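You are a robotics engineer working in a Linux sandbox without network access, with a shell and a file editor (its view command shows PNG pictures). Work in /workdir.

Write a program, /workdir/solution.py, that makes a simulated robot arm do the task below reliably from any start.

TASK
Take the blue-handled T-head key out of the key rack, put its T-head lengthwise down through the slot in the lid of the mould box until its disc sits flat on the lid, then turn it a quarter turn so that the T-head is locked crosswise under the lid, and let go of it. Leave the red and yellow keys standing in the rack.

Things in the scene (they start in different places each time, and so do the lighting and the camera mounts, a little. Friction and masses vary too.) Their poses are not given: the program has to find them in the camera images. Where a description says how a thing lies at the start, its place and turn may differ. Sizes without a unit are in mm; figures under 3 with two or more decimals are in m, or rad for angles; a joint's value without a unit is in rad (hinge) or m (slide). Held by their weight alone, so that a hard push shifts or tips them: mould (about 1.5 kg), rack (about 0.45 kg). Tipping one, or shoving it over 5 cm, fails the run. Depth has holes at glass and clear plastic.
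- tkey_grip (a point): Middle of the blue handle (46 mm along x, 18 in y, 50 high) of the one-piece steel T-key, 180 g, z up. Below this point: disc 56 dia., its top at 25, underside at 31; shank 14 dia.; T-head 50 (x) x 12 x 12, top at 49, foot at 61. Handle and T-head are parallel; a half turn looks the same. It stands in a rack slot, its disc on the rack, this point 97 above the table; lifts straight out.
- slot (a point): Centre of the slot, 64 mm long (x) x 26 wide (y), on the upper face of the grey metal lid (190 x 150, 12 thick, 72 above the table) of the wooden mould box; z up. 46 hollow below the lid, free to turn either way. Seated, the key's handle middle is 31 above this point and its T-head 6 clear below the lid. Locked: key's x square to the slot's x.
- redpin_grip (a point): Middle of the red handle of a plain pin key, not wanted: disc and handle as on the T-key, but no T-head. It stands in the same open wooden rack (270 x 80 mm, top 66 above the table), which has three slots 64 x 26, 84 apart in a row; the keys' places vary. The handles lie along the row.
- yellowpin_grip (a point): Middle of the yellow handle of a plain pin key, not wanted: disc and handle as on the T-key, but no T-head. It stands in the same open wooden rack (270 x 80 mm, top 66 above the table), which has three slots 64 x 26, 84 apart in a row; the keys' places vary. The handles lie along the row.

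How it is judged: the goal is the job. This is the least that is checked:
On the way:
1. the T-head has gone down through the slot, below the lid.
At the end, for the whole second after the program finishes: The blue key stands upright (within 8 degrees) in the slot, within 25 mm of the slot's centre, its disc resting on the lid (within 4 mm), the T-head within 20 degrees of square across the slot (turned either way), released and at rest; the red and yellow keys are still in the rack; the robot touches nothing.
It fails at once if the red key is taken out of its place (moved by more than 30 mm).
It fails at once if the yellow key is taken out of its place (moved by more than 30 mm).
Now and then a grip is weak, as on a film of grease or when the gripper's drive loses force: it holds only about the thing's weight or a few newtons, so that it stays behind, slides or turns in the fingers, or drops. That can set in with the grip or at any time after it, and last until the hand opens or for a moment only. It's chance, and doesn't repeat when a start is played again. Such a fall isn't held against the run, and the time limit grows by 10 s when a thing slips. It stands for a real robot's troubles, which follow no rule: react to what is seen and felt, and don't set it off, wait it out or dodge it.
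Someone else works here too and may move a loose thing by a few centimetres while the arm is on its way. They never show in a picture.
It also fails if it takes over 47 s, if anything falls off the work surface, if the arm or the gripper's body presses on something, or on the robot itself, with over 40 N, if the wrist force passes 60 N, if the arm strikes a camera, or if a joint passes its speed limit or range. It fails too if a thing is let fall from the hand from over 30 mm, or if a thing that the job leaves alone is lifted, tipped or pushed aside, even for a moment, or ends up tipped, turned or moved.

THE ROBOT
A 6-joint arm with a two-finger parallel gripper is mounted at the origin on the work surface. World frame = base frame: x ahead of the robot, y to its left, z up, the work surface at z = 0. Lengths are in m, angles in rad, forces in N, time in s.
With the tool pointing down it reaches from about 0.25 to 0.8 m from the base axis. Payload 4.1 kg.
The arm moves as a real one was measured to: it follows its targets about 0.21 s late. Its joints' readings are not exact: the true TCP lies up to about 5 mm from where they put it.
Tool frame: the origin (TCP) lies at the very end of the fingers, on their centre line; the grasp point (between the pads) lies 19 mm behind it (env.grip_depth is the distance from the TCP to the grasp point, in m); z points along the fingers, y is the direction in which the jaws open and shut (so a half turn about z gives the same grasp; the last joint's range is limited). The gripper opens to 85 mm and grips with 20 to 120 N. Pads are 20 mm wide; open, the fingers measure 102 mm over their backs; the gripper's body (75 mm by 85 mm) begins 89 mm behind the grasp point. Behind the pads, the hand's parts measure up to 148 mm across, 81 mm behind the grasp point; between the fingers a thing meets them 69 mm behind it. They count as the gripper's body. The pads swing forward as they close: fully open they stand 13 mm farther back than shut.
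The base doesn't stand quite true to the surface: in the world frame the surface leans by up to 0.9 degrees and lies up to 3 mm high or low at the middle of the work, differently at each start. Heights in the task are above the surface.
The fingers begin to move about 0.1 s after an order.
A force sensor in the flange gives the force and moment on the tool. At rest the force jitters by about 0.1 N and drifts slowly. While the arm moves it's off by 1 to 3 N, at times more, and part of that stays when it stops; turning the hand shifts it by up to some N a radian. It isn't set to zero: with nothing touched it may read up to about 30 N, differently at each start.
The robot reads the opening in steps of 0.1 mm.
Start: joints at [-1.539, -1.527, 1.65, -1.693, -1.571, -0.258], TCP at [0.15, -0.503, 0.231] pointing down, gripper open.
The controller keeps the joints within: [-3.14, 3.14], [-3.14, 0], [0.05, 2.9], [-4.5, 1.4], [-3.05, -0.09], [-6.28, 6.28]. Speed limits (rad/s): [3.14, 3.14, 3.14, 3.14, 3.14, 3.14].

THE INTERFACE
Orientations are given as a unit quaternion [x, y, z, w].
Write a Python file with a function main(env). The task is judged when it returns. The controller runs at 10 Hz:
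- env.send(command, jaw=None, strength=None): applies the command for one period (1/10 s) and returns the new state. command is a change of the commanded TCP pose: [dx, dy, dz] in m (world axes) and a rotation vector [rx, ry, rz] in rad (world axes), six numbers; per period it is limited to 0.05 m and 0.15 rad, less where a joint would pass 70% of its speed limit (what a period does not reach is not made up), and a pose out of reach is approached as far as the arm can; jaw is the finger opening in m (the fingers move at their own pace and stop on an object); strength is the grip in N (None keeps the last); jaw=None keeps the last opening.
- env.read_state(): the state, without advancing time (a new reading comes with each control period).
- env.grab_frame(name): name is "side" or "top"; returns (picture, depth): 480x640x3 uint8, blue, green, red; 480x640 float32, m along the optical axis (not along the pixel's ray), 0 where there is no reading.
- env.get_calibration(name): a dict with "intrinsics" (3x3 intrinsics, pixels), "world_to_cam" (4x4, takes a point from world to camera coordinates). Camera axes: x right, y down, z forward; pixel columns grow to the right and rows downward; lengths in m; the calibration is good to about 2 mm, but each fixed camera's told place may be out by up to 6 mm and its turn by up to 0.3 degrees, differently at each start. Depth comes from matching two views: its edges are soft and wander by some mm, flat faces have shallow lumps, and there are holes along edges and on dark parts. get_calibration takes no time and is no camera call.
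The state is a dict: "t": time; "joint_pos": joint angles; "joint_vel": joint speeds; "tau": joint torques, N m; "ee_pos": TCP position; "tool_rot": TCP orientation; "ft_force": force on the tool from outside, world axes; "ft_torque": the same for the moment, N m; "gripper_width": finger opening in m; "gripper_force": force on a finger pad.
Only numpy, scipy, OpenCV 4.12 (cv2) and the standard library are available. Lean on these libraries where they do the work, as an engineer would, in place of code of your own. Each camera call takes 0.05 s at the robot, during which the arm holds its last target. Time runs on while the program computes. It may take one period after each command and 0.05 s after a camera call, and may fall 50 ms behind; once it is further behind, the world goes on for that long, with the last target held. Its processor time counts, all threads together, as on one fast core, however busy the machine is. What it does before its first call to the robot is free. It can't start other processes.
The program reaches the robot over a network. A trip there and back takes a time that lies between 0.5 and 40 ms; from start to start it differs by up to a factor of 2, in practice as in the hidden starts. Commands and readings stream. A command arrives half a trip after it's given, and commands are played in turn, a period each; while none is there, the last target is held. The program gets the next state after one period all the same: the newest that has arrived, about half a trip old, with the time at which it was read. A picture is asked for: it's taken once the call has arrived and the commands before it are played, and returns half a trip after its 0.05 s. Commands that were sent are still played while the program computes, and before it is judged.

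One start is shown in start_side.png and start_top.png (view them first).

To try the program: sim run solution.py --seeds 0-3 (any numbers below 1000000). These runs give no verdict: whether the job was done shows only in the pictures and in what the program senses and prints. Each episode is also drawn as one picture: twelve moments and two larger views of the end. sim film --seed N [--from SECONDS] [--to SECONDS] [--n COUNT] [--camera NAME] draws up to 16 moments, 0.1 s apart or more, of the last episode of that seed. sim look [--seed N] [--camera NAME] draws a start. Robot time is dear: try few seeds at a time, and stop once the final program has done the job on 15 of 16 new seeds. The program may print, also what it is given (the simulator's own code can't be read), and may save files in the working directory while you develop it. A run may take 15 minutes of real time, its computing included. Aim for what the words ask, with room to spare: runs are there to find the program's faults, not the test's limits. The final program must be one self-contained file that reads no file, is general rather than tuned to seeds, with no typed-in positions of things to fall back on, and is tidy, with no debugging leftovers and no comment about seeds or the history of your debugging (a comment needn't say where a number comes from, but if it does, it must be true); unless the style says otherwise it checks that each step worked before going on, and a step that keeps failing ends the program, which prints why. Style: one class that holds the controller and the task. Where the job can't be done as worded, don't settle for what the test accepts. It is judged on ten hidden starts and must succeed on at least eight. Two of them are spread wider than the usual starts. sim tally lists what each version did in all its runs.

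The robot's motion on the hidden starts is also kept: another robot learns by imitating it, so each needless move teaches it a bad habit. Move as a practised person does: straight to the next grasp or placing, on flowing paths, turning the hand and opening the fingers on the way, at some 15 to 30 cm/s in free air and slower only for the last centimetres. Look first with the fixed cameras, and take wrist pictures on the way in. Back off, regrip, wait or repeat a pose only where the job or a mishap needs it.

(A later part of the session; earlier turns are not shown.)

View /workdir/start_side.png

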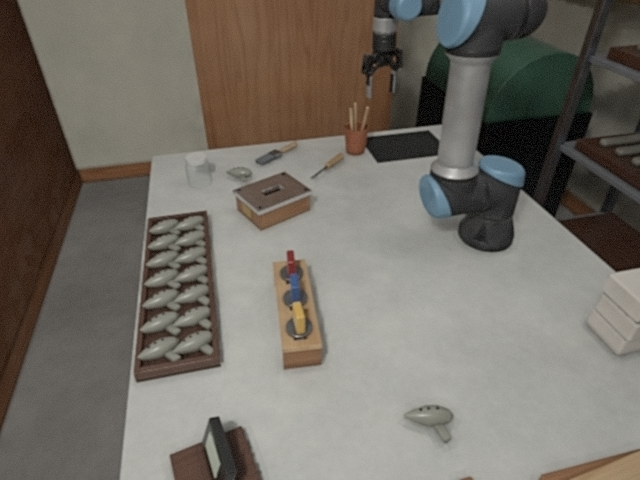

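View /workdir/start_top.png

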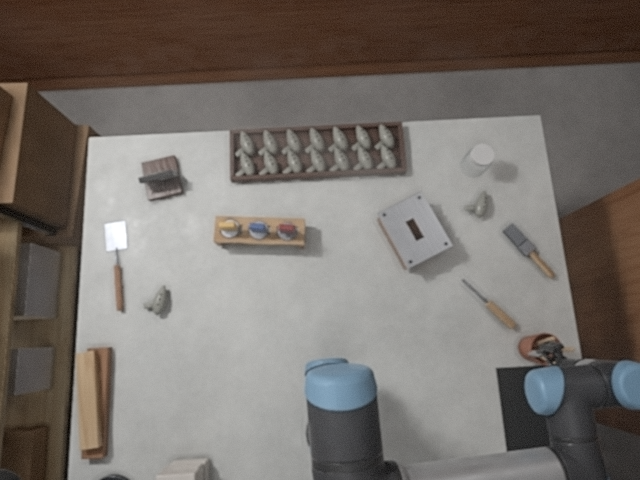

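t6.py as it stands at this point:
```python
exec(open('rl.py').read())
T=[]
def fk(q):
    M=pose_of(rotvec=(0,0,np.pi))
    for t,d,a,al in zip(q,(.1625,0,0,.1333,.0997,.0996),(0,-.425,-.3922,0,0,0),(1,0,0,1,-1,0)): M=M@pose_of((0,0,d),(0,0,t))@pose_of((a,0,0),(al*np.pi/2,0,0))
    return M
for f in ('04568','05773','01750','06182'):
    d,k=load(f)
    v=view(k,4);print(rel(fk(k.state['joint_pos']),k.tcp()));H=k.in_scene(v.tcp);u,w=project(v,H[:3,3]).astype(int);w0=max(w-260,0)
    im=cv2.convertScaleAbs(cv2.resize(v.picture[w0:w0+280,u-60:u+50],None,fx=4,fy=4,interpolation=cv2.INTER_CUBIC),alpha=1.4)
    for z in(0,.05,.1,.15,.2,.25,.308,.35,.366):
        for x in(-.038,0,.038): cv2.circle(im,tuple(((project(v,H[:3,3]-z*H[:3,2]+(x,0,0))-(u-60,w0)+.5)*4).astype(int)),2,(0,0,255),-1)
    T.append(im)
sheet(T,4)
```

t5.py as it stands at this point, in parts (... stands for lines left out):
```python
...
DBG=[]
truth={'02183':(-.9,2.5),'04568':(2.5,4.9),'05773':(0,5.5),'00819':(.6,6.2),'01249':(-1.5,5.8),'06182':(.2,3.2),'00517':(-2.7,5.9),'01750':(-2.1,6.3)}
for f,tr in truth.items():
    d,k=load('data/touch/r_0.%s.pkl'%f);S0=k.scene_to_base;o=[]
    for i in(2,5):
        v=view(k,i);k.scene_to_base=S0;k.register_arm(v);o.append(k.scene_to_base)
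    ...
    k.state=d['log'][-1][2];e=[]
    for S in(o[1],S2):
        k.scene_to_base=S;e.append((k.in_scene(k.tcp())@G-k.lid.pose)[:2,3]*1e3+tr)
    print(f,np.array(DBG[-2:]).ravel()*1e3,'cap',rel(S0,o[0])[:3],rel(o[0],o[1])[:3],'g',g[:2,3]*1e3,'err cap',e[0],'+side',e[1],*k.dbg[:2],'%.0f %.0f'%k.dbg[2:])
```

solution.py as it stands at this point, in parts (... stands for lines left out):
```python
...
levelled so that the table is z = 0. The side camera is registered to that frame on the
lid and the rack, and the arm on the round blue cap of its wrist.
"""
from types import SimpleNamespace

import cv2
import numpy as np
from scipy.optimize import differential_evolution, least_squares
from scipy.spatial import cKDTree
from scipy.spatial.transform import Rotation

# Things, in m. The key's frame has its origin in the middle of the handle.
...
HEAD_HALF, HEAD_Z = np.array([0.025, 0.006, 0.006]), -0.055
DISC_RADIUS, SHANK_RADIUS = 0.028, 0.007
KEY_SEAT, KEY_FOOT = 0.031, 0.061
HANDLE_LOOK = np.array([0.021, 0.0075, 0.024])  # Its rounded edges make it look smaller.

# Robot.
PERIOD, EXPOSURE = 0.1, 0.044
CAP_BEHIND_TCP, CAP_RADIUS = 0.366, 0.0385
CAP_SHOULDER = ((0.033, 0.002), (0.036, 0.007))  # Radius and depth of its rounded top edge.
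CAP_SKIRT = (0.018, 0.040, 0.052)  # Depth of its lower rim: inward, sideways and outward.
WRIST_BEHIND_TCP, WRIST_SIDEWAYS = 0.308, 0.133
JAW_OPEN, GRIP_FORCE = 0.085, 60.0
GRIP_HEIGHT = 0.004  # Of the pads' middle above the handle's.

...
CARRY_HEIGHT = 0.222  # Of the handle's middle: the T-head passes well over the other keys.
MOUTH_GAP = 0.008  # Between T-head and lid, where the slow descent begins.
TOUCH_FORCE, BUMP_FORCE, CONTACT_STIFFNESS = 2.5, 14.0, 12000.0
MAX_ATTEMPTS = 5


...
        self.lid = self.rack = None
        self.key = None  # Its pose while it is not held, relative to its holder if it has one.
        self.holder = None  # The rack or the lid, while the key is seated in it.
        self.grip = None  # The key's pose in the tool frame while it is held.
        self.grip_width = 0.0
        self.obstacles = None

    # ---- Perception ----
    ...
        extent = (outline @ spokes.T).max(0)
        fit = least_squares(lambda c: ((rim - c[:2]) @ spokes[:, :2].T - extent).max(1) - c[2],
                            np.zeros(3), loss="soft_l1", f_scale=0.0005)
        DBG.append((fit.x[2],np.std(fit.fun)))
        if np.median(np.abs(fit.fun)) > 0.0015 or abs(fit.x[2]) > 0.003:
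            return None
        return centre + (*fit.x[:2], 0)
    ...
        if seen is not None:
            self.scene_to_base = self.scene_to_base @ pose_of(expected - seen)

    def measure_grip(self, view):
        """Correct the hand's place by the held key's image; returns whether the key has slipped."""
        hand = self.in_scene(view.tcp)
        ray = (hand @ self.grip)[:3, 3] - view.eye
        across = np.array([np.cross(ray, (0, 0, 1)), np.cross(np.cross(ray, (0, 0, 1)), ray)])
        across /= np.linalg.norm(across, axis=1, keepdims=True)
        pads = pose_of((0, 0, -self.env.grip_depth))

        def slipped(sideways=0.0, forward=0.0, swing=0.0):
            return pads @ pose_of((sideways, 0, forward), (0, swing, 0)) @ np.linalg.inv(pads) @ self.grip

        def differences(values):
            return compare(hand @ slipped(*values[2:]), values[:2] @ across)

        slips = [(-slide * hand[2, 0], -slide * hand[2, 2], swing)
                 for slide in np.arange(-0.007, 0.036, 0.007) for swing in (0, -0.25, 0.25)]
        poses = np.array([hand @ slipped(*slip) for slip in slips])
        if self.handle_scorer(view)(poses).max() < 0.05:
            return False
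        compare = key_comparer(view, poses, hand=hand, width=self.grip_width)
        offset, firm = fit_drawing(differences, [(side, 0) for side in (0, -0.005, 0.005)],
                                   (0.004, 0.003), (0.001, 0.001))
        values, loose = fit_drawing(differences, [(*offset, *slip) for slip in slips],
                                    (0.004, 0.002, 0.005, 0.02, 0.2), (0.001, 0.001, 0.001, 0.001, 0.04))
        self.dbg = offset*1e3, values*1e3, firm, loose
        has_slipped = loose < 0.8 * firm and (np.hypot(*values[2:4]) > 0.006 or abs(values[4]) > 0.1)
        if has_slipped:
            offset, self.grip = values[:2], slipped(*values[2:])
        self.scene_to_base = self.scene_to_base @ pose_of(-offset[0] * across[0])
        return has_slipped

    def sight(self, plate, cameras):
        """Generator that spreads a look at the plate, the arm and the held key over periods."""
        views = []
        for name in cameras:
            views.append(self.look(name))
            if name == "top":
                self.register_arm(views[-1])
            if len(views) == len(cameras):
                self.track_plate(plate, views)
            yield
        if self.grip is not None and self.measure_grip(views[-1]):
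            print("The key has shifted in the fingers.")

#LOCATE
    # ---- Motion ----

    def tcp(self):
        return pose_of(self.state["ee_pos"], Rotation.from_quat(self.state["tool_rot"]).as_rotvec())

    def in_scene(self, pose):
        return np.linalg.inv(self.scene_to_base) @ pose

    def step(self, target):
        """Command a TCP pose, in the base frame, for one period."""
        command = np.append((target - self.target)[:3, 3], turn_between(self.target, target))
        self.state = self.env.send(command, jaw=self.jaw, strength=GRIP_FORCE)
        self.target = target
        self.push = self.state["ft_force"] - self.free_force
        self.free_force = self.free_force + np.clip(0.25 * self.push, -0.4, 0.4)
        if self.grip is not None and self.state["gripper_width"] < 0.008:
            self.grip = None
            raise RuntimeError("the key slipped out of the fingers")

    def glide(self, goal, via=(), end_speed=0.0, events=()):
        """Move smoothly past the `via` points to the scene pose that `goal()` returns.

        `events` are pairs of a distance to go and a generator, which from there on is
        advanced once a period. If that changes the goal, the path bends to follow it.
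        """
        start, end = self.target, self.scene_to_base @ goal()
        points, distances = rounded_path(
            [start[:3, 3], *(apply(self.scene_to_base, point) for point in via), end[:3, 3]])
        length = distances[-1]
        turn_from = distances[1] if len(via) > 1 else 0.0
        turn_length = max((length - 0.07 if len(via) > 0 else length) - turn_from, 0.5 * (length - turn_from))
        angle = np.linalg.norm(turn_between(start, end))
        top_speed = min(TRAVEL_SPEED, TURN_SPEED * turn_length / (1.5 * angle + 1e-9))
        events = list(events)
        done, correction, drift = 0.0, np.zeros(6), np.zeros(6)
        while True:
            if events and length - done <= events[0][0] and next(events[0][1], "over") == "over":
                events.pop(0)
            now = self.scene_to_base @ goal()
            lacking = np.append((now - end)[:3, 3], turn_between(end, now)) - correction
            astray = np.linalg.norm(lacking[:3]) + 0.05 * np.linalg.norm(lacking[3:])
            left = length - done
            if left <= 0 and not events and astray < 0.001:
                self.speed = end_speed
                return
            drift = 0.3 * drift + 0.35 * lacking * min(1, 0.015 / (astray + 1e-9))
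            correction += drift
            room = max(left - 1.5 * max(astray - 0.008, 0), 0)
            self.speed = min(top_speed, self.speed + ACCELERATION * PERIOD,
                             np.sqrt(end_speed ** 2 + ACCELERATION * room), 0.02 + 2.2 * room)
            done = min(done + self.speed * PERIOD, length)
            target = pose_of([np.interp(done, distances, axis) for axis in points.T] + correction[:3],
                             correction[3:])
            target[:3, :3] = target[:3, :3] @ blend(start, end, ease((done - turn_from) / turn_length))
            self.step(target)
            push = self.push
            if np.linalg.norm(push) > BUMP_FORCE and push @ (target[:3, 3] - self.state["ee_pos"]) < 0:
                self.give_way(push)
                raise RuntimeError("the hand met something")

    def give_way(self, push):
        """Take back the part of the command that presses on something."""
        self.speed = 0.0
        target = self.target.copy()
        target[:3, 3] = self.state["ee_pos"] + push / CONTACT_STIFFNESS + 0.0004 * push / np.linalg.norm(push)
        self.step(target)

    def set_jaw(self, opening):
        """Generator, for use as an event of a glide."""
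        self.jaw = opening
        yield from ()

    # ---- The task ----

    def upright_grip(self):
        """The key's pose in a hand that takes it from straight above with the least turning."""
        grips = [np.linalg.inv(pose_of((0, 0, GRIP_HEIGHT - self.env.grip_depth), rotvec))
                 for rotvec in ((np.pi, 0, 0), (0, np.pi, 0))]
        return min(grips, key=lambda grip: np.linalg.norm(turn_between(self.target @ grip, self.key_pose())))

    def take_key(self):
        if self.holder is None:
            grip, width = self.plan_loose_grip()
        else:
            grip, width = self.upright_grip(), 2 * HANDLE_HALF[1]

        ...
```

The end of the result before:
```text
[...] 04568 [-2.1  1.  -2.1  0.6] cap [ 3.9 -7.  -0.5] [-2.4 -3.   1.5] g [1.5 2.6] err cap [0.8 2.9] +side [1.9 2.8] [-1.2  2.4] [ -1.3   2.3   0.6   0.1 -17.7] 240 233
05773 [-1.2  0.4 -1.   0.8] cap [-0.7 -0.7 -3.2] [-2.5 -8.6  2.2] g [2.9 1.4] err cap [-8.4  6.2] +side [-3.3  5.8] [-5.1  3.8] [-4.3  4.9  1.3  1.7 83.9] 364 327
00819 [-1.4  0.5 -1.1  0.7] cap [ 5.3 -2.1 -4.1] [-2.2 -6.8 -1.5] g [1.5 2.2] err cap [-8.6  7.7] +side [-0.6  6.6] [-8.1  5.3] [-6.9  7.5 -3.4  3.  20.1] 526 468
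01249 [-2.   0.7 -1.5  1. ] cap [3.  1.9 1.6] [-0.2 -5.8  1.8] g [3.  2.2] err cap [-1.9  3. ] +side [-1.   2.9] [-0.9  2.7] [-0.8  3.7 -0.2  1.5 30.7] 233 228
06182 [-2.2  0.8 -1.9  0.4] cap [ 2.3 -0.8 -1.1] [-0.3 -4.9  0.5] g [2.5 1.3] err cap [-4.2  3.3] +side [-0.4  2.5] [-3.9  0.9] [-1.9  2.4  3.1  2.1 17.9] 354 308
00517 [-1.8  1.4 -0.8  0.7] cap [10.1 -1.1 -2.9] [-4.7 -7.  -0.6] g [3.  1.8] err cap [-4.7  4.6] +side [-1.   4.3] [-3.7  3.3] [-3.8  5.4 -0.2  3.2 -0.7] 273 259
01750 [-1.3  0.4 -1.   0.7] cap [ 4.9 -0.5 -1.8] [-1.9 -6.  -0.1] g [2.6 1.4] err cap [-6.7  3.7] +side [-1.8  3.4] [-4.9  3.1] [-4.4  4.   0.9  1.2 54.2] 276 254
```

```bash
cd /workdir; cat > t6.py <<'E'
exec(open('rl.py').read())
DBG=[];T=[]
for f in ('02183','04568','05773','00819','01249','06182','00517','01750'):
    d,k=load('data/touch/r_0.%s.pkl'%f);S0=k.scene_to_base
    for it,isd in((2,4),(5,7)):
        v=view(k,it);k.scene_to_base=S0;k.register_arm(v);S=k.scene_to_base;v=view(k,isd);k.scene_to_base=S;H=k.in_scene(v.tcp)
        ray=(H[:3,3]-v.eye)*(1,1,0);ray/=np.linalg.norm(ray);ac=np.cross(ray,(0,0,1));o=[];dd=[]
        G=np.linalg.norm(cv2.Sobel(np.sqrt(v.picture.astype('f')),-1,1,0),axis=2)
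        for zs in((.115,.15),(.175,.2),(.215,.26),(.33,.35)):
            C=H[:3,3]-np.linspace(*zs,12)[:,None]*H[:3,2];xs=np.arange(-.012,.012,.00025)
            sc=sum(sample(G,project(v,C[:,None]+(xs[:,None]+sg*.037)*ac)).mean(0)**.5 for sg in(1,-1));o.append(xs[sc.argmax()])
            px=project(v,C[:,None]+(o[-1]+np.linspace(-.012,.012,9))[:,None]*ac-.0365*ray).reshape(-1,2).round().astype(int).clip(0);P=v.points[px[:,1],px[:,0]][v.valid[px[:,1],px[:,0]]]
            dd.append(np.median((P-C.mean(0))@ray)+.0365)
        print(f,it,'lateral',np.array(o)*1e3,'depth',np.array(dd)*1e3,'tilt',np.degrees(H[:2,2]),np.degrees(v.tcp[:2,2]))
    u,w=project(v,H[:3,3]).astype(int);w0=max(w-170,0)
    im=cv2.convertScaleAbs(cv2.resize(v.picture[w0:w0+210,u-35:u+35],None,fx=6,fy=6,interpolation=cv2.INTER_CUBIC),alpha=1.4)
    for z in(-.045,0,.05,.1,.15,.2,.25,.308,.35,.366):
        for x in(-.038,0,.038): cv2.circle(im,tuple(((project(v,H[:3,3]-z*H[:3,2]+(x,0,0))-(u-35,w0)+.5)*6).astype(int)),2,(0,0,255),-1)
    T.append(im)
sheet(T[:4],4)
E
python3 t6.py
```

View /workdir/a.png

```text
02183 2 lateral [4.8 0.5 0.  2.3] depth [310.1   1.6   1.6   1.9] tilt [0. 0.] [-0.2  0.6]
02183 5 lateral [ 6.8 -3.   0.   4.3] depth [28.1  3.1  2.7  0.2] tilt [-0.  0.] [-0.2  0.6]
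04568 2 lateral [-2.  -1.5 -2.2 -2. ] depth [27.6  2.2  1.3  2.8] tilt [ 0. -0.] [-0.8  0.1]
04568 5 lateral [-4.5 -0.5 -3.  -0.5] depth [19.9  3.9  4.1  0.6] tilt [-0.  0.] [-0.9  0.1]
05773 2 lateral [-5.5 -2.2 -2.  -0.7] depth [21.8 -4.  -3.6 -2.5] tilt [0. 0.] [0.4 0.7]
05773 5 lateral [-7.7 -5.  -2.5 -4. ] depth [19.1  4.4  4.1  5.4] tilt [-0.  0.] [0.3 0.7]
00819 2 lateral [-6.5 -5.5 -4.  -3.7] depth [29.1  0.5  0.6 -1.6] tilt [0. 0.] [ 0.8 -0. ]
00819 5 lateral [ 9.  -5.2 -4.2 -4. ] depth [-0.8  7.5  8.7  4. ] tilt [-0.  0.] [0.8 0. ]
01249 2 lateral [-0.7  2.5  2.5  3.3] depth [31.4 -2.2 -1.6 -2.3] tilt [0. 0.] [-0.6 -0.1]
01249 5 lateral [-3.7 -2.  -0.7  3.8] depth [12.   6.1  4.4  1.1] tilt [-0.  0.] [-0.6 -0.1]
06182 2 lateral [ 1.  -0.5  0.  -2.5] depth [28.6 -0.3 -0.2  0.6] tilt [-0. -0.] [-0.   0.8]
06182 5 lateral [11.8 -1.7 -4.7 -1.2] depth [32.   0.7  3.3  2.1] tilt [-0.6  0.2] [-0.6  1. ]
00517 2 lateral [-8.7 -5.5 -4.5 -3.7] depth [21.1 -5.  -5.6 -4.6] tilt [0. 0.] [-0.5  0. ]
00517 5 lateral [11.8 -3.2 -2.5 -1. ] depth [885.6   1.9   3.5   0.1] tilt [-0.  0.] [-0.5  0. ]
01750 2 lateral [-3.2 -1.5 -0.7  2.5] depth [24.4 -2.2 -1.1 -0.8] tilt [0. 0.] [0.5 0.7]
01750 5 lateral [ 9.8 -5.5 -2.7  0. ] depth [31.2  3.6  3.6  1.5] tilt [-0.  0.] [0.5 0.7]
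```

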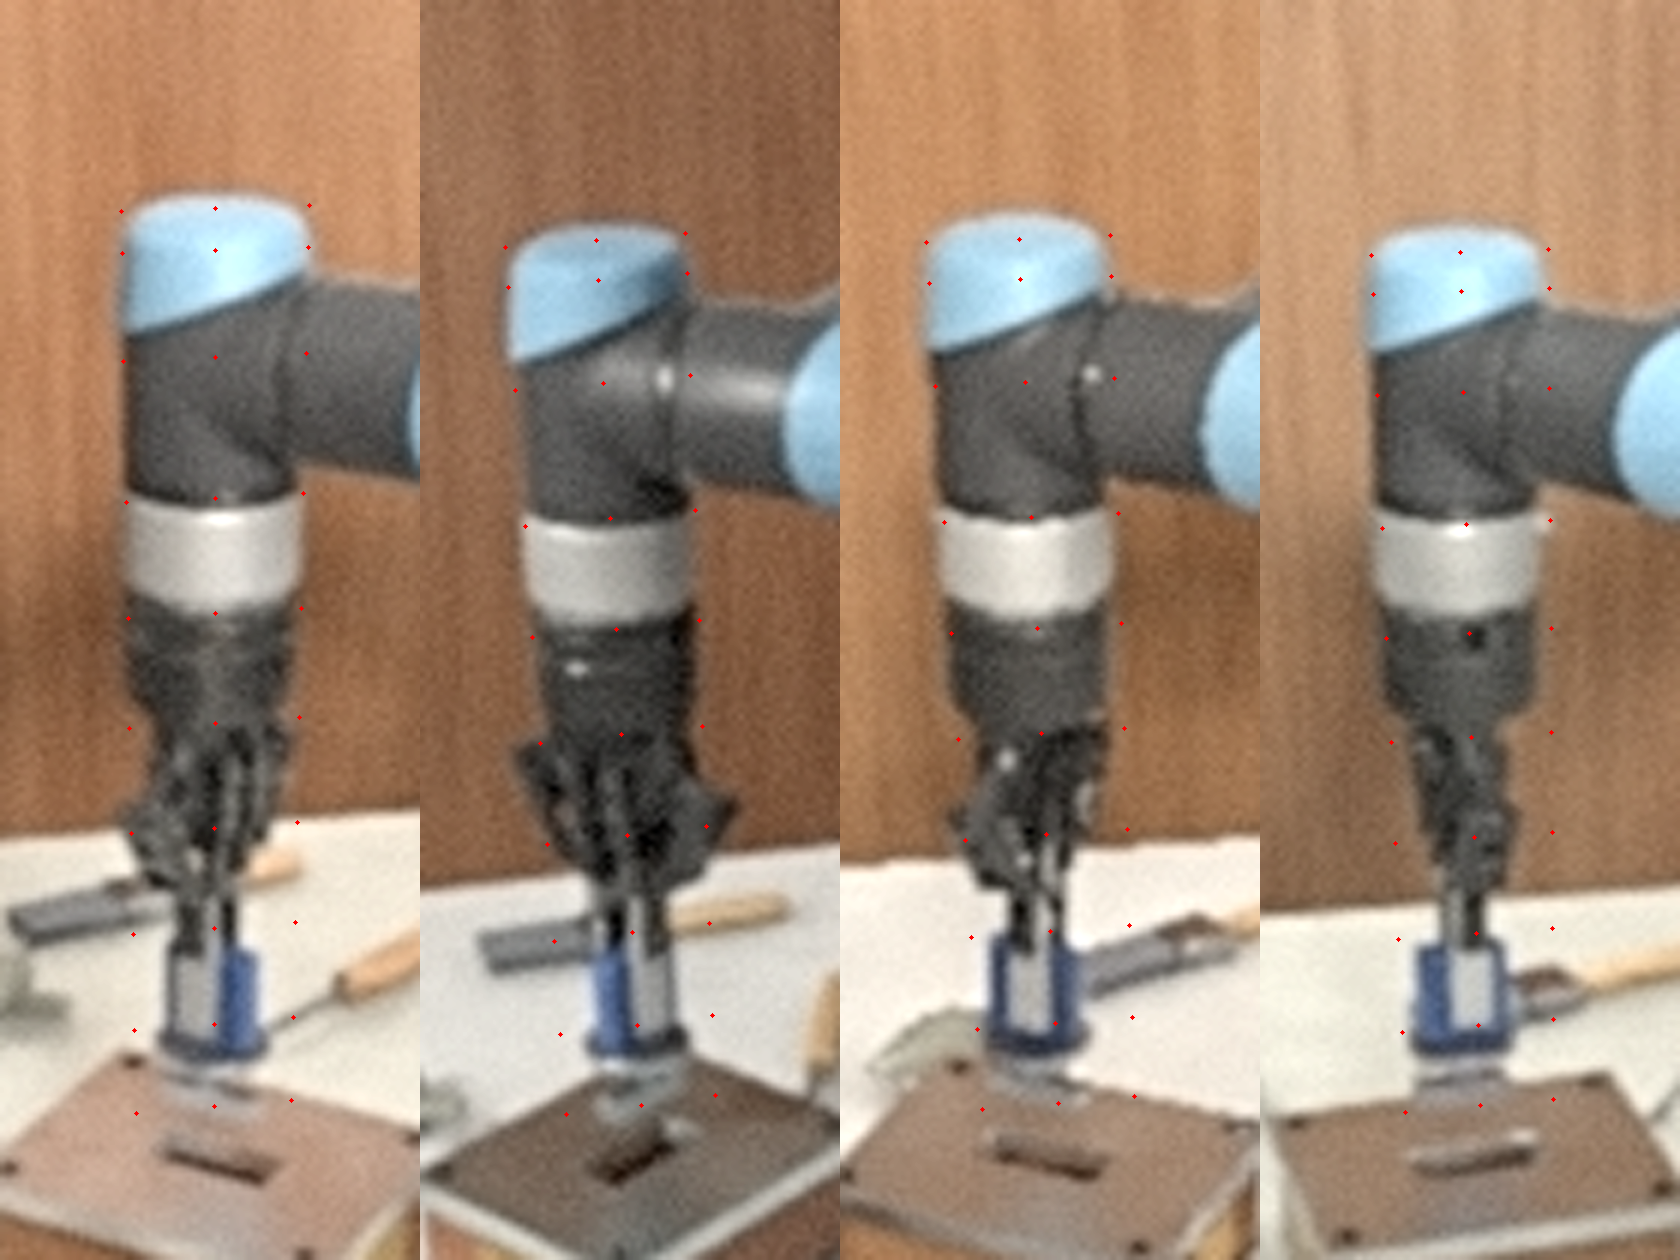

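```bash
cd /workdir; python3 - <<'E'
exec(open('ed.py').read())
rep("((0.033, 0.002), (0.036, 0.007))","((0.029, 0.003), (0.034, 0.010))")
rep("        DBG.append((fit.x[2],np.std(fit.fun)))\n","")
rep("from scipy.spatial import cKDTree\n","")
rep("from types","from itertools import product\nfrom types")
rep("JAW_OPEN, GRIP_FORCE","WRIST_REACH = (0.28, 0.80)  # From the base axis.\nHAND_ERROR = np.array([0.003, 0.003, 0.0012])  # Of its place, once the cap has been seen.\nJAW_OPEN, GRIP_FORCE")
rep("MAX_ATTEMPTS = 5","MAX_ROUNDS = 7")
cut("    def measure_grip","    # ---- Motion",'''    def measure_grip(self, view):
        """Correct the hand's place and the key's pose in the hand by the held key's image."""
        hand = self.in_scene(view.tcp)
        ray = (hand @ self.grip)[:3, 3] - view.eye
        across = np.array([np.cross(ray, (0, 0, 1)), np.cross(np.cross(ray, (0, 0, 1)), ray)])
        across /= np.linalg.norm(across, axis=1, keepdims=True)
        weighted = across * HAND_ERROR ** 2
        likeliest_shift = np.linalg.solve(weighted @ across.T, weighted)
        pads = pose_of((0, 0, -self.env.grip_depth))

        def slipped(sideways=0.0, forward=0.0, swing=0.0):
            return pads @ pose_of((sideways, 0, forward), (0, swing, 0)) @ np.linalg.inv(pads) @ self.grip

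        def differences(values):
            return compare(hand @ slipped(*values[2:]), values[:2] @ likeliest_shift)

        slips = np.array([(-slide * hand[2, 0], -slide * hand[2, 2], swing)
                          for slide in np.arange(-0.007, 0.036, 0.007) for swing in (0, -0.25, 0.25)])
        poses = np.array([hand @ slipped(*slip) for slip in slips])
        if self.handle_scorer(view)(poses).max() < 0.05:
            return
        compare = key_comparer(view, poses, hand=hand, width=self.grip_width)
        values, firm_mismatch = fit_drawing(
            differences, [(a, b, 0) for a, b in product((0, -0.005, 0.005), repeat=2)],
            (0.005, 0.004, 0.002), [0.001] * 3)
        slip, slip_mismatch = fit_drawing(
            differences, [(*values[:2], *slip) for slip in slips + (values[2], 0, 0)],
            (0.005, 0.003, 0.004, 0.02, 0.2), [0.001] * 4 + [0.04])
        self.dbg = values*1e3, slip*1e3, round(slip_mismatch/firm_mismatch,2)
        if slip_mismatch < 0.82 * firm_mismatch and (abs(slip[3]) > 0.005 or abs(slip[4]) > 0.1):
            print("The key has shifted in the fingers; allowing for it.")
            values = slip
        self.grip = slipped(*values[2:])
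        self.scene_to_base = self.scene_to_base @ pose_of(-values[:2] @ likeliest_shift)

    def shows_key(self, camera, hand):
        """Whether the camera sees past the wrist to what the fingers hold."""
        ray = hand[:3, 3] - self.cameras[camera].to_scene[:3, 3]
        return ray @ hand[:3, 2] < np.cos(0.6) * np.linalg.norm(ray)

    def sight(self, plate, cameras):
        """Generator that spreads a look at the plate, the arm and the held key over periods."""
        views = []
        for name in cameras:
            views.append(self.look(name))
            if name == "top":
                self.register_arm(views[-1])
            if len(views) == len(cameras):
                self.track_plate(plate, views)
            yield
        for view in reversed(views):
            if self.grip is not None and self.shows_key(view.name, view.tcp):
                self.measure_grip(view)

    def handle_pixels(self, view):
        """Mask of the largest patch of the handle's blue that is low enough to be the key."""
        blue = cv2.GaussianBlur(blueness(view.picture), (0, 0), 0.8) > 0.4
        count, labels = cv2.connectedComponents(blue.astype(np.uint8))
        low = blue & self.work_area(view) & (np.abs(view.points[..., 2] - 0.08) < 0.095)
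        sizes = np.bincount(labels[low], minlength=count)
        sizes[sizes < 0.4 * np.bincount(labels.ravel())] = 0
        return low & (labels == sizes.argmax()) & (sizes.max() >= 20)

    def confirm_seated(self, plate, guess, views):
        """Whether the views show the key seated in the plate near the guess; notes it if so."""
        self.note_seated(plate, guess, views, (0.003, 0.003, 0, 0, 0, 0.15))
        pose = self.key_pose()
        corners = apply(pose, np.array(list(product((-1, 1), repeat=3))) * (HANDLE_HALF + 0.003))
        inside = seen = 0
        for view in views:
            outline = np.zeros(view.valid.shape, np.uint8)
            cv2.fillConvexPoly(outline, cv2.convexHull(np.int32(project(view, corners) + 0.5)), 1)
            handle = self.handle_pixels(view)
            inside, seen = inside + np.count_nonzero(outline[handle]), seen + handle.sum()
        if inside <= 0.9 * seen:
            self.holder = self.key = None
        return self.key is not None

    def find_loose_key(self, views):
        """Pose of the key however it lies, or None; also notes the things round it."""
        handles = [view.points[self.handle_pixels(view)] for view in views]
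        showing = [view for view, points in zip(views, handles) if len(points)]
        if not len(handles[0]):
            return None
        middle = np.median(handles[0], axis=0).astype(float)

        grid = np.stack(np.meshgrid(*[np.arange(-0.0665, 0.04, 0.0055)] * 3), -1).reshape(-1, 3)
        grid[:, :2] += 0.0005
        solid = grid[key_distance(grid) < -0.0003][::3]
        in_handle = solid[:, 2] > -HANDLE_HALF[2]
        cloud = np.vstack([view.points[self.work_area(view)] for view in views])
        cloud = cloud[(cloud[:, 2] > 0.012) & (cloud[:, 2] < 0.2)]
        own = cloud[np.linalg.norm(cloud - middle, axis=1) < 0.08]
        for plate in (self.lid, self.rack):
            block = np.append(np.divide(plate.size, 2), plate.pose[2, 3])
            own = own[box_distance(apply(np.linalg.inv(plate.pose), own), (0, 0, -block[2]), block) > 0.01]
        own, blue = (points[::len(points) // 80 + 1] for points in (np.vstack([own, middle]), np.vstack(handles)))
        maps = [(view, cv2.GaussianBlur(blueness(view.picture), (0, 0), 1.0),
                 np.linalg.norm(view.points - np.float32(view.eye), axis=-1)) for view in showing]

        def score(poses):
            """Rewards points that lie on the key and blue on its handle; the key can't be seen through."""
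            def local(points):
                return (points - poses[:, None, :3, 3]) @ poses[:, :3, :3]

            rating = -np.minimum(np.abs(key_distance(local(own))) / 0.01, 1).mean(1)
            rating -= np.minimum(np.abs(box_distance(local(blue), 0, HANDLE_HALF)) / 0.015, 1).mean(1)
            placed = solid @ poses[:, :3, :3].transpose(0, 2, 1) + poses[:, None, :3, 3]
            rating -= np.maximum(-placed[..., 2].min(1), 0) / 0.03
            for view, blues, ranges in maps:
                pixels = project_batch(view, poses, solid)
                beyond = sample(ranges, pixels) - np.linalg.norm(placed - view.eye, axis=-1)
                rating += (sample(blues, pixels[:, in_handle]).mean(1) / 2
                           - np.clip(beyond / 0.015, 0, 1).mean(1)) / len(maps)
            return rating

        starts = np.array([upright(middle, middle[2] - 0.007 - 0.012 * abs(np.cos(lean)), yaw)
                           @ pose_of(rotvec=(lean, 0, 0)) @ pose_of(rotvec=(0, 0, roll))
                           for lean, roll in RESTING_ATTITUDES for yaw in np.arange(0, 2 * np.pi, np.pi / 6)])
        fits = [best_pose(start, (0.014, 0.014, 0.014, 0.35, 0.35, 0.35), [score], generations=18, population=6)
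                for start in starts[np.argsort(score(starts))[-7:]]]
        pose, _ = max(fits, key=lambda fit: fit[1])
        pose = refine_key(pose, (0.003, 0.003, 0.003, 0.1, 0.1, 0.1), showing, seated=False)
        cloud = cloud[key_distance(apply(np.linalg.inv(pose), cloud)) > 0.012]
        cells, counts = np.unique(np.round(cloud / 0.01), axis=0, return_counts=True)
        self.obstacles = 0.01 * cells[counts > 3]
        return pose

''')
rep("HANDLE_LOOK =","""# How it can come to rest: its lean from upright, and its roll about the shank.
RESTING_ATTITUDES = np.radians([(0, 0), (54, 0), (110, 0), (90, 90), (30, 90), (180, 0)])
HANDLE_LOOK =""")
rep("self.obstacles = None","self.last_seat = None  # Holder and key pose where the key was last known to be seated.\n        self.obstacles = np.empty((0, 3))")
rep("def glide(self, goal, via=(), end_speed=0.0, events=()):","def glide(self, goal, via=(), straight=(0.0, 0.0), end_speed=0.0, care=1.0, events=()):")
rep('''        `events` are''','''        The hand doesn't turn over the `straight` first and last stretch; `care` slows the arrival.
        `events` are''')
cut("        turn_from = dist","        angle = np","        turn_from = min(straight[0], 0.3 * length)\n        turn_length = length - turn_from - min(straight[1], 0.4 * length)\n")
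rep("0.02 + 2.2 * room)","(0.02 + 2.2 * room) / care)")
rep('''            self.grip = None
            raise''','''            self.grip, self.speed = None, 0.0
            raise''')
cut("    def take_key",None,'''    def posture_cost(self, hand, opening):
        """How awkward a hand pose is: by its lean, the arm's reach and the things in the way."""
        reach = np.linalg.norm(hand[:2, 3] - WRIST_BEHIND_TCP * hand[:2, 2])
        points = apply(np.linalg.inv(hand), self.obstacles)
        points = points[np.abs(points[:, :2]).max(1) < 0.1]
        points[:, 1] = np.abs(points[:, 1])
        clearance = np.minimum.reduce([
            box_distance(points, (0, opening / 2 + 0.005, -0.025), (0.011, 0.006, 0.025)) - 0.003,
            box_distance(points, (0, 0, -0.085), (0.02, 0.072, 0.03)) - 0.008,
            box_distance(points, (0, 0, -0.24), (0.04, 0.043, 0.135)) - 0.012])
        return ((np.pi - tilt_of(hand)) ** 2 + 40 * abs(reach - np.clip(reach, *WRIST_REACH))
                - 60 * np.minimum(clearance, 0).sum())

    def placing(self, hand, grip):
        """Cost and yaw of the better of the two ways round to put the key into the slot."""
        def cost(yaw):
            there = self.lid.pose @ upright((0, 0), KEY_SEAT, yaw) @ np.linalg.inv(grip)
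            return (self.posture_cost(there, JAW_OPEN) + 0.1 * np.linalg.norm(turn_between(hand, there))
                    + 0.5 * (not self.shows_key("side", there)))
        return min((cost(yaw), yaw) for yaw in (0, np.pi))

    def plan_loose_grip(self):
        """Grip and handle width for a fallen key, such that the hand can also stand it in the slot."""
        pad = np.array(list(product(np.linspace(-0.011, 0.011, 5), [0], np.linspace(-0.037, 0, 8))))
        options = []
        for yaw, lean in product(np.arange(4) * np.pi / 2, np.radians(np.arange(-60, 61, 10))):
            width = 2 * np.abs([np.sin(yaw), np.cos(yaw), 0]) @ HANDLE_HALF
            facing = pose_of(rotvec=(0, 0, yaw))
            leaning = pose_of(rotvec=(0, np.pi + lean, 0)) @ pose_of((0, 0, self.env.grip_depth))
            if np.pi - tilt_of(self.key @ facing @ leaning) > MAX_LEAN:
                continue
            fingers = np.vstack([pad + (0, side * (width / 2 + 0.02), 0) for side in (-1, 1)])
            holds = []
            for x, z in product(np.arange(-0.018, 0.019, 0.003), np.arange(0, 0.025, 0.004)):
                hand = facing @ pose_of((x, 0, z)) @ leaning
                on_key = apply(hand, pad)
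                if on_key[:, 2].min() > 0.006 - HANDLE_HALF[2] and apply(self.key @ hand, fingers)[:, 2].min() > 0.005:
                    holds.append((np.mean(ease(0.5 - box_distance(on_key, 0, HANDLE_HALF) / 0.005)), hand))
            overlap, hand = max(holds, key=lambda hold: hold[0], default=(0, None))
            if overlap > 0.15:
                grip, hand = np.linalg.inv(hand), self.key @ hand
                options.append((self.posture_cost(hand, width + JAW_ROOM) + self.placing(hand, grip)[0] - overlap
                                + 0.1 * np.linalg.norm(turn_between(self.target, hand)), grip, width))
        cost, grip, width = min(options, key=lambda option: option[0], default=(np.inf, None, None))
        if cost > 6:
            raise RuntimeError("the key lies where the hand can't take it")
        return grip, width

    def take_key(self):
        holder, pose = self.holder, self.key
        grip, width = (self.upright_grip(), 2 * HANDLE_HALF[1]) if holder else self.plan_loose_grip()

        def goal():
            return self.key_pose() @ np.linalg.inv(grip)

        here, there, axis = self.in_scene(self.target)[:3, 3], goal()[:3, 3], goal()[:3, 2]
        via = [there - 0.13 * axis] if np.linalg.norm(np.cross(there - here, axis)) > 0.015 else []
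        if holder:
            self.jaw = JAW_OPEN
            self.glide(goal, via, (0.02, 0.06), events=[(0.1, self.sight(holder, ("top", "side"))),
                                                        (0.045, self.sight(holder, ("side",))),
                                                        (0.02, self.set_jaw(width + JAW_ROOM))])
            self.last_seat = holder, pose
        else:
            self.jaw = width + JAW_ROOM
            behind = there - 0.06 * axis
            self.glide(goal, [np.append(behind[:2], CARRY_HEIGHT), behind], (0, 0.13), care=2.0)
        self.close_on(width)
        self.grip, self.grip_width = grip, width

    def close_on(self, width):
        """Close the fingers on the handle, and once more if the grip feels weak."""
        for _ in range(3):
            self.jaw, still = 0.0, 0
            for _ in range(15):
                before = self.state["gripper_width"]
                self.step(self.target)
                if np.linalg.norm(self.push) > BUMP_FORCE:
                    self.give_way(self.push)
                still = still + 1 if abs(before - self.state["gripper_width"]) < 0.0005 else 0
                if self.state["gripper_force"] > GRIP_FORCE / 2 or still > 2:
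                    break
            if abs(self.state["gripper_width"] - width) > 0.007:
                raise RuntimeError("the fingers did not close on the handle")
            if self.state["gripper_force"] > GRIP_FORCE / 2:
                return
            print("The grip is weak; gripping again.")
            self.open_from(width)
        raise RuntimeError("the grip stays weak")

    def open_from(self, width):
        self.grip, self.jaw = None, min(width + JAW_ROOM, JAW_OPEN)
        for _ in range(12):
            self.step(self.target)
            if self.state["gripper_width"] > self.jaw - 0.02:
                break

    def over_slot(self, yaw, height, shift=(0, 0)):
        """Hand pose that holds the key upright, `height` above its seat in the lid."""
        return self.lid.pose @ upright(shift, KEY_SEAT + height, yaw) @ np.linalg.inv(self.grip)

    def key_in_lid(self):
        return np.linalg.inv(self.lid.pose) @ self.in_scene(self.tcp()) @ self.grip

    def carry_and_insert(self):
        hand = self.in_scene(self.target)
        mouth = KEY_FOOT - KEY_SEAT + MOUTH_GAP
        _, yaw = self.placing(hand, self.grip)
        via = [raised(pose, CARRY_HEIGHT - (pose @ self.grip)[2, 3])[:3, 3]
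               for pose in (hand, self.over_slot(yaw, 0))]
        cameras = ("top", "side") if self.shows_key("top", self.over_slot(yaw, 0)) else ("side",)
        self.glide(lambda: self.over_slot(yaw, mouth), via, (via[0][2] - hand[2, 3] - 0.06, 0.06), TOUCH_SPEED,
                   events=[(0.075, self.sight(self.lid, ("top", "side"))), (0.012, self.sight(self.lid, cameras))])
        shifts = [(0, 0), (0, 0.006), (0, -0.006), (0.006, 0), (-0.006, 0)]
        while not self.lower_key():
            if not shifts:
                raise RuntimeError("the T-head does not go into the slot")
            print("The T-head met the lid; aiming again.")
            shift, hand = shifts.pop(0), self.in_scene(self.target)
            # The touch tells how far down the key reaches.
            self.grip = np.linalg.inv(hand) @ raised(hand @ self.grip, KEY_FOOT - 0.001 - self.key_in_lid()[2, 3])
            self.glide(lambda: raised(hand, 0.005))
            self.glide(lambda: self.over_slot(yaw, KEY_FOOT - KEY_SEAT + 0.005, shift),
                       events=[(np.inf, self.sight(self.lid, cameras))])
        self.holder = self.lid

    def lower_key(self):
        """Lower the key until it touches; returns whether it went down to its seat."""
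        self.speed = 0.0
        while True:
            height = (self.in_scene(self.target) @ self.grip)[2, 3] - LID_TOP - KEY_SEAT
            if height < -0.012:  # It gives way in the fingers; the look after letting go decides.
                return True
            in_slot = height > 0.006 and self.key_in_lid()[2, 3] < KEY_FOOT - 0.005
            self.step(raised(self.target, -PERIOD * TOUCH_SPEED * (2.2 if in_slot else 1)))
            if self.push[2] > TOUCH_FORCE:
                self.give_way(self.push * (0, 0, 1))
                return self.key_in_lid()[2, 3] - KEY_SEAT < 0.012

    def turn_key(self):
        """Turn the seated key about its shank until it is square to the slot."""
        angle = half_turn_wrap(np.pi / 2 - yaw_of(self.key_in_lid()))
        if abs(angle) > 1.4 and angle * self.state["joint_pos"][5] < 0:
            angle -= np.pi * np.sign(angle)  # Toward the middle of the last joint's range.
        start = self.target @ self.grip
        count = int(abs(angle) / (0.8 * TURN_SPEED * PERIOD)) + 1
        for i in range(1, count + 2):
            self.step(start @ pose_of(rotvec=(0, 0, angle * ease(i / count))) @ np.linalg.inv(self.grip))
            if np.linalg.norm(self.push) > 2 * BUMP_FORCE:
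                print("The key is stiff to turn; letting go to look.")
                self.give_way(self.push)
                return

    def draw_back(self):
        """Draw the open fingers back until they are above a seated key's handle."""
        hand = self.in_scene(self.target)
        rise = LID_TOP + KEY_SEAT + HANDLE_HALF[2] + 0.03 - hand[2, 3]
        if rise > 0.002:
            clear = hand @ pose_of((0, 0, -min(rise / -hand[2, 2], 0.07)))
            self.glide(lambda: raised(clear, hand[2, 3] + rise - clear[2, 3]), [clear[:3, 3]], care=0.3)

    def find_key(self):
        """Look for the key where it was last seated, or else everywhere, with the arm drawn in."""
        self.draw_back()
        if self.last_seat:
            plate, pose = self.last_seat
            views = [self.look("side")]
            self.track_plate(plate, views)
            if self.confirm_seated(plate, plate.pose @ pose, views):
                return
        hand = self.in_scene(self.target)
        bearing = np.arctan2(hand[1, 3], hand[0, 3])
        for swing in (0, -0.9):
            spot = 0.32 * np.array([np.cos(bearing + swing), np.sin(bearing + swing)])
            aside = upright(spot, 0.25, yaw_of(hand) + swing) @ pose_of(rotvec=(np.pi, 0, 0))
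            self.glide(lambda: aside, [np.append(self.target[:2, 3], 0.25)], care=0.3)
            views = [self.look(name) for name in ("top", "side")]
            for plate in (self.lid, self.rack):
                self.track_plate(plate, views)
            pose = self.find_loose_key(views)
            if pose is None:
                continue
            for plate in (self.lid, self.rack):
                place = apply(np.linalg.inv(plate.pose), pose[:3, 3]) - (0, 0, KEY_SEAT)
                if tilt_of(pose) < 0.25 and np.all(np.abs(place) < (plate.size[0] / 2, 0.015, 0.01)):
                    guess = upright(pose[:2, 3], plate.pose[2, 3] + KEY_SEAT, yaw_of(pose))
                    if self.confirm_seated(plate, guess, views):
                        return
            self.holder, self.key, self.last_seat = None, pose, None
            return
        raise RuntimeError("the blue key is not to be seen")

    def is_locked(self):
        return (self.holder is self.lid and np.linalg.norm(self.key[:2, 3]) < 0.022
                and abs(half_turn_wrap(yaw_of(self.key) - np.pi / 2)) < np.radians(14))

    def advance(self):
        """Do what is left of the job from where things stand; returns whether the key is locked."""
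        if self.grip is None:
            if self.key is None:
                self.find_key()
            if self.is_locked():
                return True
            self.take_key()
        if self.holder is not self.lid:
            self.carry_and_insert()
        if tilt_of(self.target) > np.pi - 0.45:  # A leaning hand lets go and takes it from above.
            self.turn_key()
        seat = np.linalg.inv(self.lid.pose) @ self.in_scene(self.target) @ self.grip
        self.last_seat = self.lid, upright(seat[:2, 3], KEY_SEAT, yaw_of(seat))
        self.open_from(self.grip_width)
        self.find_key()
        return self.is_locked()

    def run(self):
        try:
            self.survey()
        except RuntimeError as trouble:
            print(f"Giving up: {trouble}.")
            return
        troubles = []
        for _ in range(MAX_ROUNDS):
            try:
                if self.advance():
                    print("The blue key is locked in the lid.")
                    return
                troubles.append("the key is not yet locked")
            except RuntimeError as trouble:
                troubles.append(str(trouble))
                if self.grip is None:
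                    self.holder = self.key = None
                    self.open_from(max(self.state["gripper_width"], self.grip_width))
            if troubles.count(troubles[-1]) > 3:
                break
            print(f"Going on after a setback: {troubles[-1]}.")
        print(f"Giving up: {troubles[-1]}.")


def main(env):
    cv2.setNumThreads(1)
    KeyLocker(env).run()
''')
rep("JAW_OPEN, GRIP_FORCE = 0.085, 60.0","MAX_LEAN = np.radians(65)\nJAW_OPEN, JAW_ROOM, GRIP_FORCE = 0.085, 0.030, 60.0")
save()
E
python3 - <<'E'
s=open('/workdir/rec.txt').read()
s=s.replace("s.p('grip',r,getattr(s,'dbg',0))","s.p('grip',v.name,*getattr(s,'dbg',[]));s.dbg=[]").replace("#EXTRA","""    def confirm_seated(s,pl,g,v):
        r=super().confirm_seated(pl,g,v);s.p('seated',pl.size,r,r and rel(np.eye(4),s.key));return r
    def find_loose_key(s,v):
        r=super().find_loose_key(v);s.p('loose',r is not None and (r[:3,3]*1e3,np.degrees(tilt_of(r)).round(),r[2,:3]));return r
    def plan_loose_grip(s):
        g,w=super().plan_loose_grip();h=s.key@np.linalg.inv(g);s.p('plan',w,np.linalg.inv(g)[:3,3]*1e3,180-np.degrees([tilt_of(h),tilt_of(g)]),h[:3,2],s.posture_cost(h,w+.03),s.placing(h,g));return g,w
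#EXTRA""")
open('/workdir/rec.txt','w').write(s)
E
sed -i "s/np.array(DBG\[-2:\]).ravel()\*1e3,//; s/,\*k.dbg\[:2\].*/,*k.dbg)/" t5.py; python3 t5.py
cat solution.py rec.txt > dev.py; sim run dev.py --seeds 8-13
```

```text
02183 cap [-1.5 -4.3 -1.6] [-0.3  0.4  2.1] g [0.5 5.4] err cap [ 0.3 -0.6] +side [-0.4 -2.8] [ 0.3  1.7 -1.4] [ 0.3  1.3 -1.5 -0.4 15.6] 0.97
04568 cap [ 2.  -7.  -0.5] [-2.2 -1.8  1.5] g [1.9 4.4] err cap [2.  1.5] +side [ 1.5 -0.9] [0.1 1.8 0.4] [ 0.1  1.8  0.5  0.1 -8.8] 1.0
05773 cap [-2.3 -1.8 -3.2] [-2.7 -6.4  2.2] g [4.2 2.8] err cap [-5.5  4.5] +side [-3.6 -0.2] [-2.3  3.3  0.9] [-2.2  4.2  0.5  1.6 69.7] 0.92
00819 cap [ 3.7 -2.7 -4.1] [-1.9 -4.8 -1.5] g [2.2 3.8] err cap [-7.9  6.2] +side [-4.2 -1.7] [-4.8  5.4 -4.6] [-4.9  7.  -4.5  3.3 11.9] 0.96
01249 cap [1.2 1.  1.6] [-0.  -3.8  1.8] g [4.  3.9] err cap [0.6 1.3] +side [-0.9 -1.5] [ 1.1  2.2 -0.6] [ 1.2  3.  -0.7  1.4 18.6] 0.98
06182 cap [ 1.  -2.1 -1.1] [-0.6 -3.   0.5] g [4.1 2.2] err cap [-1.2  2.1] +side [-1.2  1.1] [-0.3  0.7  1.3] [-0.1  2.4  1.6  2.2 18.2] 0.96
00517 cap [ 8.4 -3.3 -2.9] [-4.9 -3.8 -0.6] g [5.3 3.2] err cap [-0.6  3.2] +side [ 1.1 -1.4] [-2.   3.3 -2.7] [-2.1  4.6 -2.7  2.5 -1.7] 0.94
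01750 cap [ 3.6 -1.6 -1.8] [-2.3 -3.8 -0.1] g [4.  2.4] err cap [-3.6  2.1] +side [-1.2 -2. ] [-2.7  3.  -0.4] [-2.5  4.2 -0.3  2.2 57.5] 0.93
seed 8: ran (17.66 s, 0.63 s of it while the program computed)
  peaks (forces smoothed over 0.04 s; joint_speed as a share of its limit): {'wrist_N': 21.1, 'joint_speed': 0.43}; upsets: ['mould was moved 16 mm at 7.9 s']
  printed:
    3.73 cap [ 3.9  3.  -4.1]
    7.62 cap [-1.3 -4.3 -0.1]
    7.89 grip side [-3.7  0.5  1.5] [-3.9  2.3  1.8  2.6 -6.9] 0.97
    8.36 moved (0.19, 0.15) [13.6  8.5 -0.3]
    8.46 grip side
    11.36 lower True [ 0.5 -0.5 31.6]
    14.22 seated (0.19, 0.15) False False
    15.95 loose (array([520.1, -80.3, 101.4]), np.float64(4.0), array([-0. , -0.1,  1. ]))
    15.95 seated (0.19, 0.15) True [-2.3  1.2 31.   0.   0.  81.6]
    The blue key is locked in the lid.
    data/r_0.04686.pkl
seed 9: ran (14.34 s, 0.28 s of it while the program computed)
  peaks (forces smoothed over 0.04 s; joint_speed as a share of its limit): {'wrist_N': 7.59, 'joint_speed': 0.43}; upsets: ['mould was moved 22 mm at 6.4 s']
  printed:
    3.02 cap [-3.3 -2.1  2. ]
    6.21 cap [-1.8 -5.   1.7]
    6.47 grip side [-1.8  2.5  3.1] [-1.8  2.5  3.  -0.   0.7] 0.99
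    6.92 moved (0.19, 0.15) [-21.4  -2.3  -0.2]
    7.03 grip side [-1.9  0.6  1.8] [-1.9  0.6  1.8  0.  -0.1] 1.0
    10.12 lower True [ 0.3 -0.1 29.3]
    12.99 seated (0.19, 0.15) True [-0.5  2.5 31.   0.   0.  77.9]
    The blue key is locked in the lid.
    data/r_0.04050.pkl
seed 10: ran (14.4 s, 0.23 s of it while the program computed)
  peaks (forces smoothed over 0.04 s; joint_speed as a share of its limit): {'wrist_N': 12.55, 'joint_speed': 0.48}
  printed:
    3.06 cap [ 1.7 -5.4  0.1]
    6.65 cap [-0.5 -1.4  0.6]
    6.91 grip side [-1.3  2.1  1.2] [-1.3  2.   1.2  0.   2. ] 0.99
    7.47 grip side [-0.1 -0.2 -0.1] [-0.1  0.3 -0.3  1.1 23.1] 0.97
    10.18 lower True [-0.9 -0.  32.3]
    13.04 seated (0.19, 0.15) True [ -0.9  -2.3  31.    0.    0.  -80.4]
    The blue key is locked in the lid.
    data/r_0.00689.pkl
seed 11: ran (15.02 s, 0.23 s of it while the program computed)
  peaks (forces smoothed over 0.04 s; joint_speed as a share of its limit): {'wrist_N': 15.54, 'joint_speed': 0.44}
  printed:
    3.32 cap [ 2.8 -1.1 -3.6]
    7.32 cap [-2.  -7.5  0.1]
    7.58 grip side [-1.3  4.1  1. ] [-1.3  4.1  1.   0.   0. ] 1.0
    8.15 grip side [-0.5  0.   1. ] [-0.5  1.2  0.8  2.1 39.9] 0.95
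    10.85 lower True [-0.7 -0.2 32.8]
    13.72 seated (0.19, 0.15) True [ -1.9  -0.4  31.    0.    0.  102.4]
    The blue key is locked in the lid.
    data/r_0.00515.pkl
seed 12: ran (14.64 s, 0.16 s of it while the program computed)
  peaks (forces smoothed over 0.04 s; joint_speed as a share of its limit): {'wrist_N': 19.88, 'joint_speed': 0.48}
  printed:
    3.24 cap [-0.4 -2.8 -3.2]
    6.73 cap [-0.3 -1.1  1.6]
    7.00 grip side [-1.4  0.6 -2. ] [-1.6  2.7 -2.8  3.2 22.5] 0.93
    7.57 grip side [-0.7  0.5 -0.4] [-0.5  2.1 -0.3  2.7 24.7] 0.94
    10.37 lower True [-0.2  0.2 31.2]
    13.33 seated (0.19, 0.15) True [ -0.1  -1.6  31.    0.    0.  -84.8]
    The blue key is locked in the lid.
    data/r_0.04978.pkl
seed 13: ran (15.77 s, 0.16 s of it while the program computed)
  peaks (forces smoothed over 0.04 s; joint_speed as a share of its limit): {'wrist_N': 30.81, 'joint_speed': 0.55}; upsets: ['mould was moved 32 mm at 7.3 s']
  printed:
    3.85 cap [ 2.1 -2.6 -4.4]
    7.85 cap [-2.1 -2.1  0.9]
    8.03 moved (0.19, 0.15) [ 7.9 31.3  0.1]
    8.12 grip side [-0.5  3.5  0.5] [-0.5  3.9  0.4  1.3 22.7] 0.99
    8.79 grip side [-0.9 -0.4 -0.5] [-0.9 -0.4 -0.5  0.  -0.2] 1.0
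    11.59 lower True [-1.5  0.3 32. ]
    14.46 seated (0.19, 0.15) True [ -1.5  -1.   31.    0.    0.  -86. ]
    The blue key is locked in the lid.
    data/r_0.02453.pkl
seed 8 drawn, picture: /workdir/pics/film_29_8.png
seed 9 drawn, picture: /workdir/pics/film_29_9.png
seed 10 drawn, picture: /workdir/pics/film_29_10.png
seed 11 drawn, picture: /workdir/pics/film_29_11.png
seed 12 drawn, picture: /workdir/pics/film_29_12.png
seed 13 drawn, picture: /workdir/pics/film_29_13.png
6 run
```

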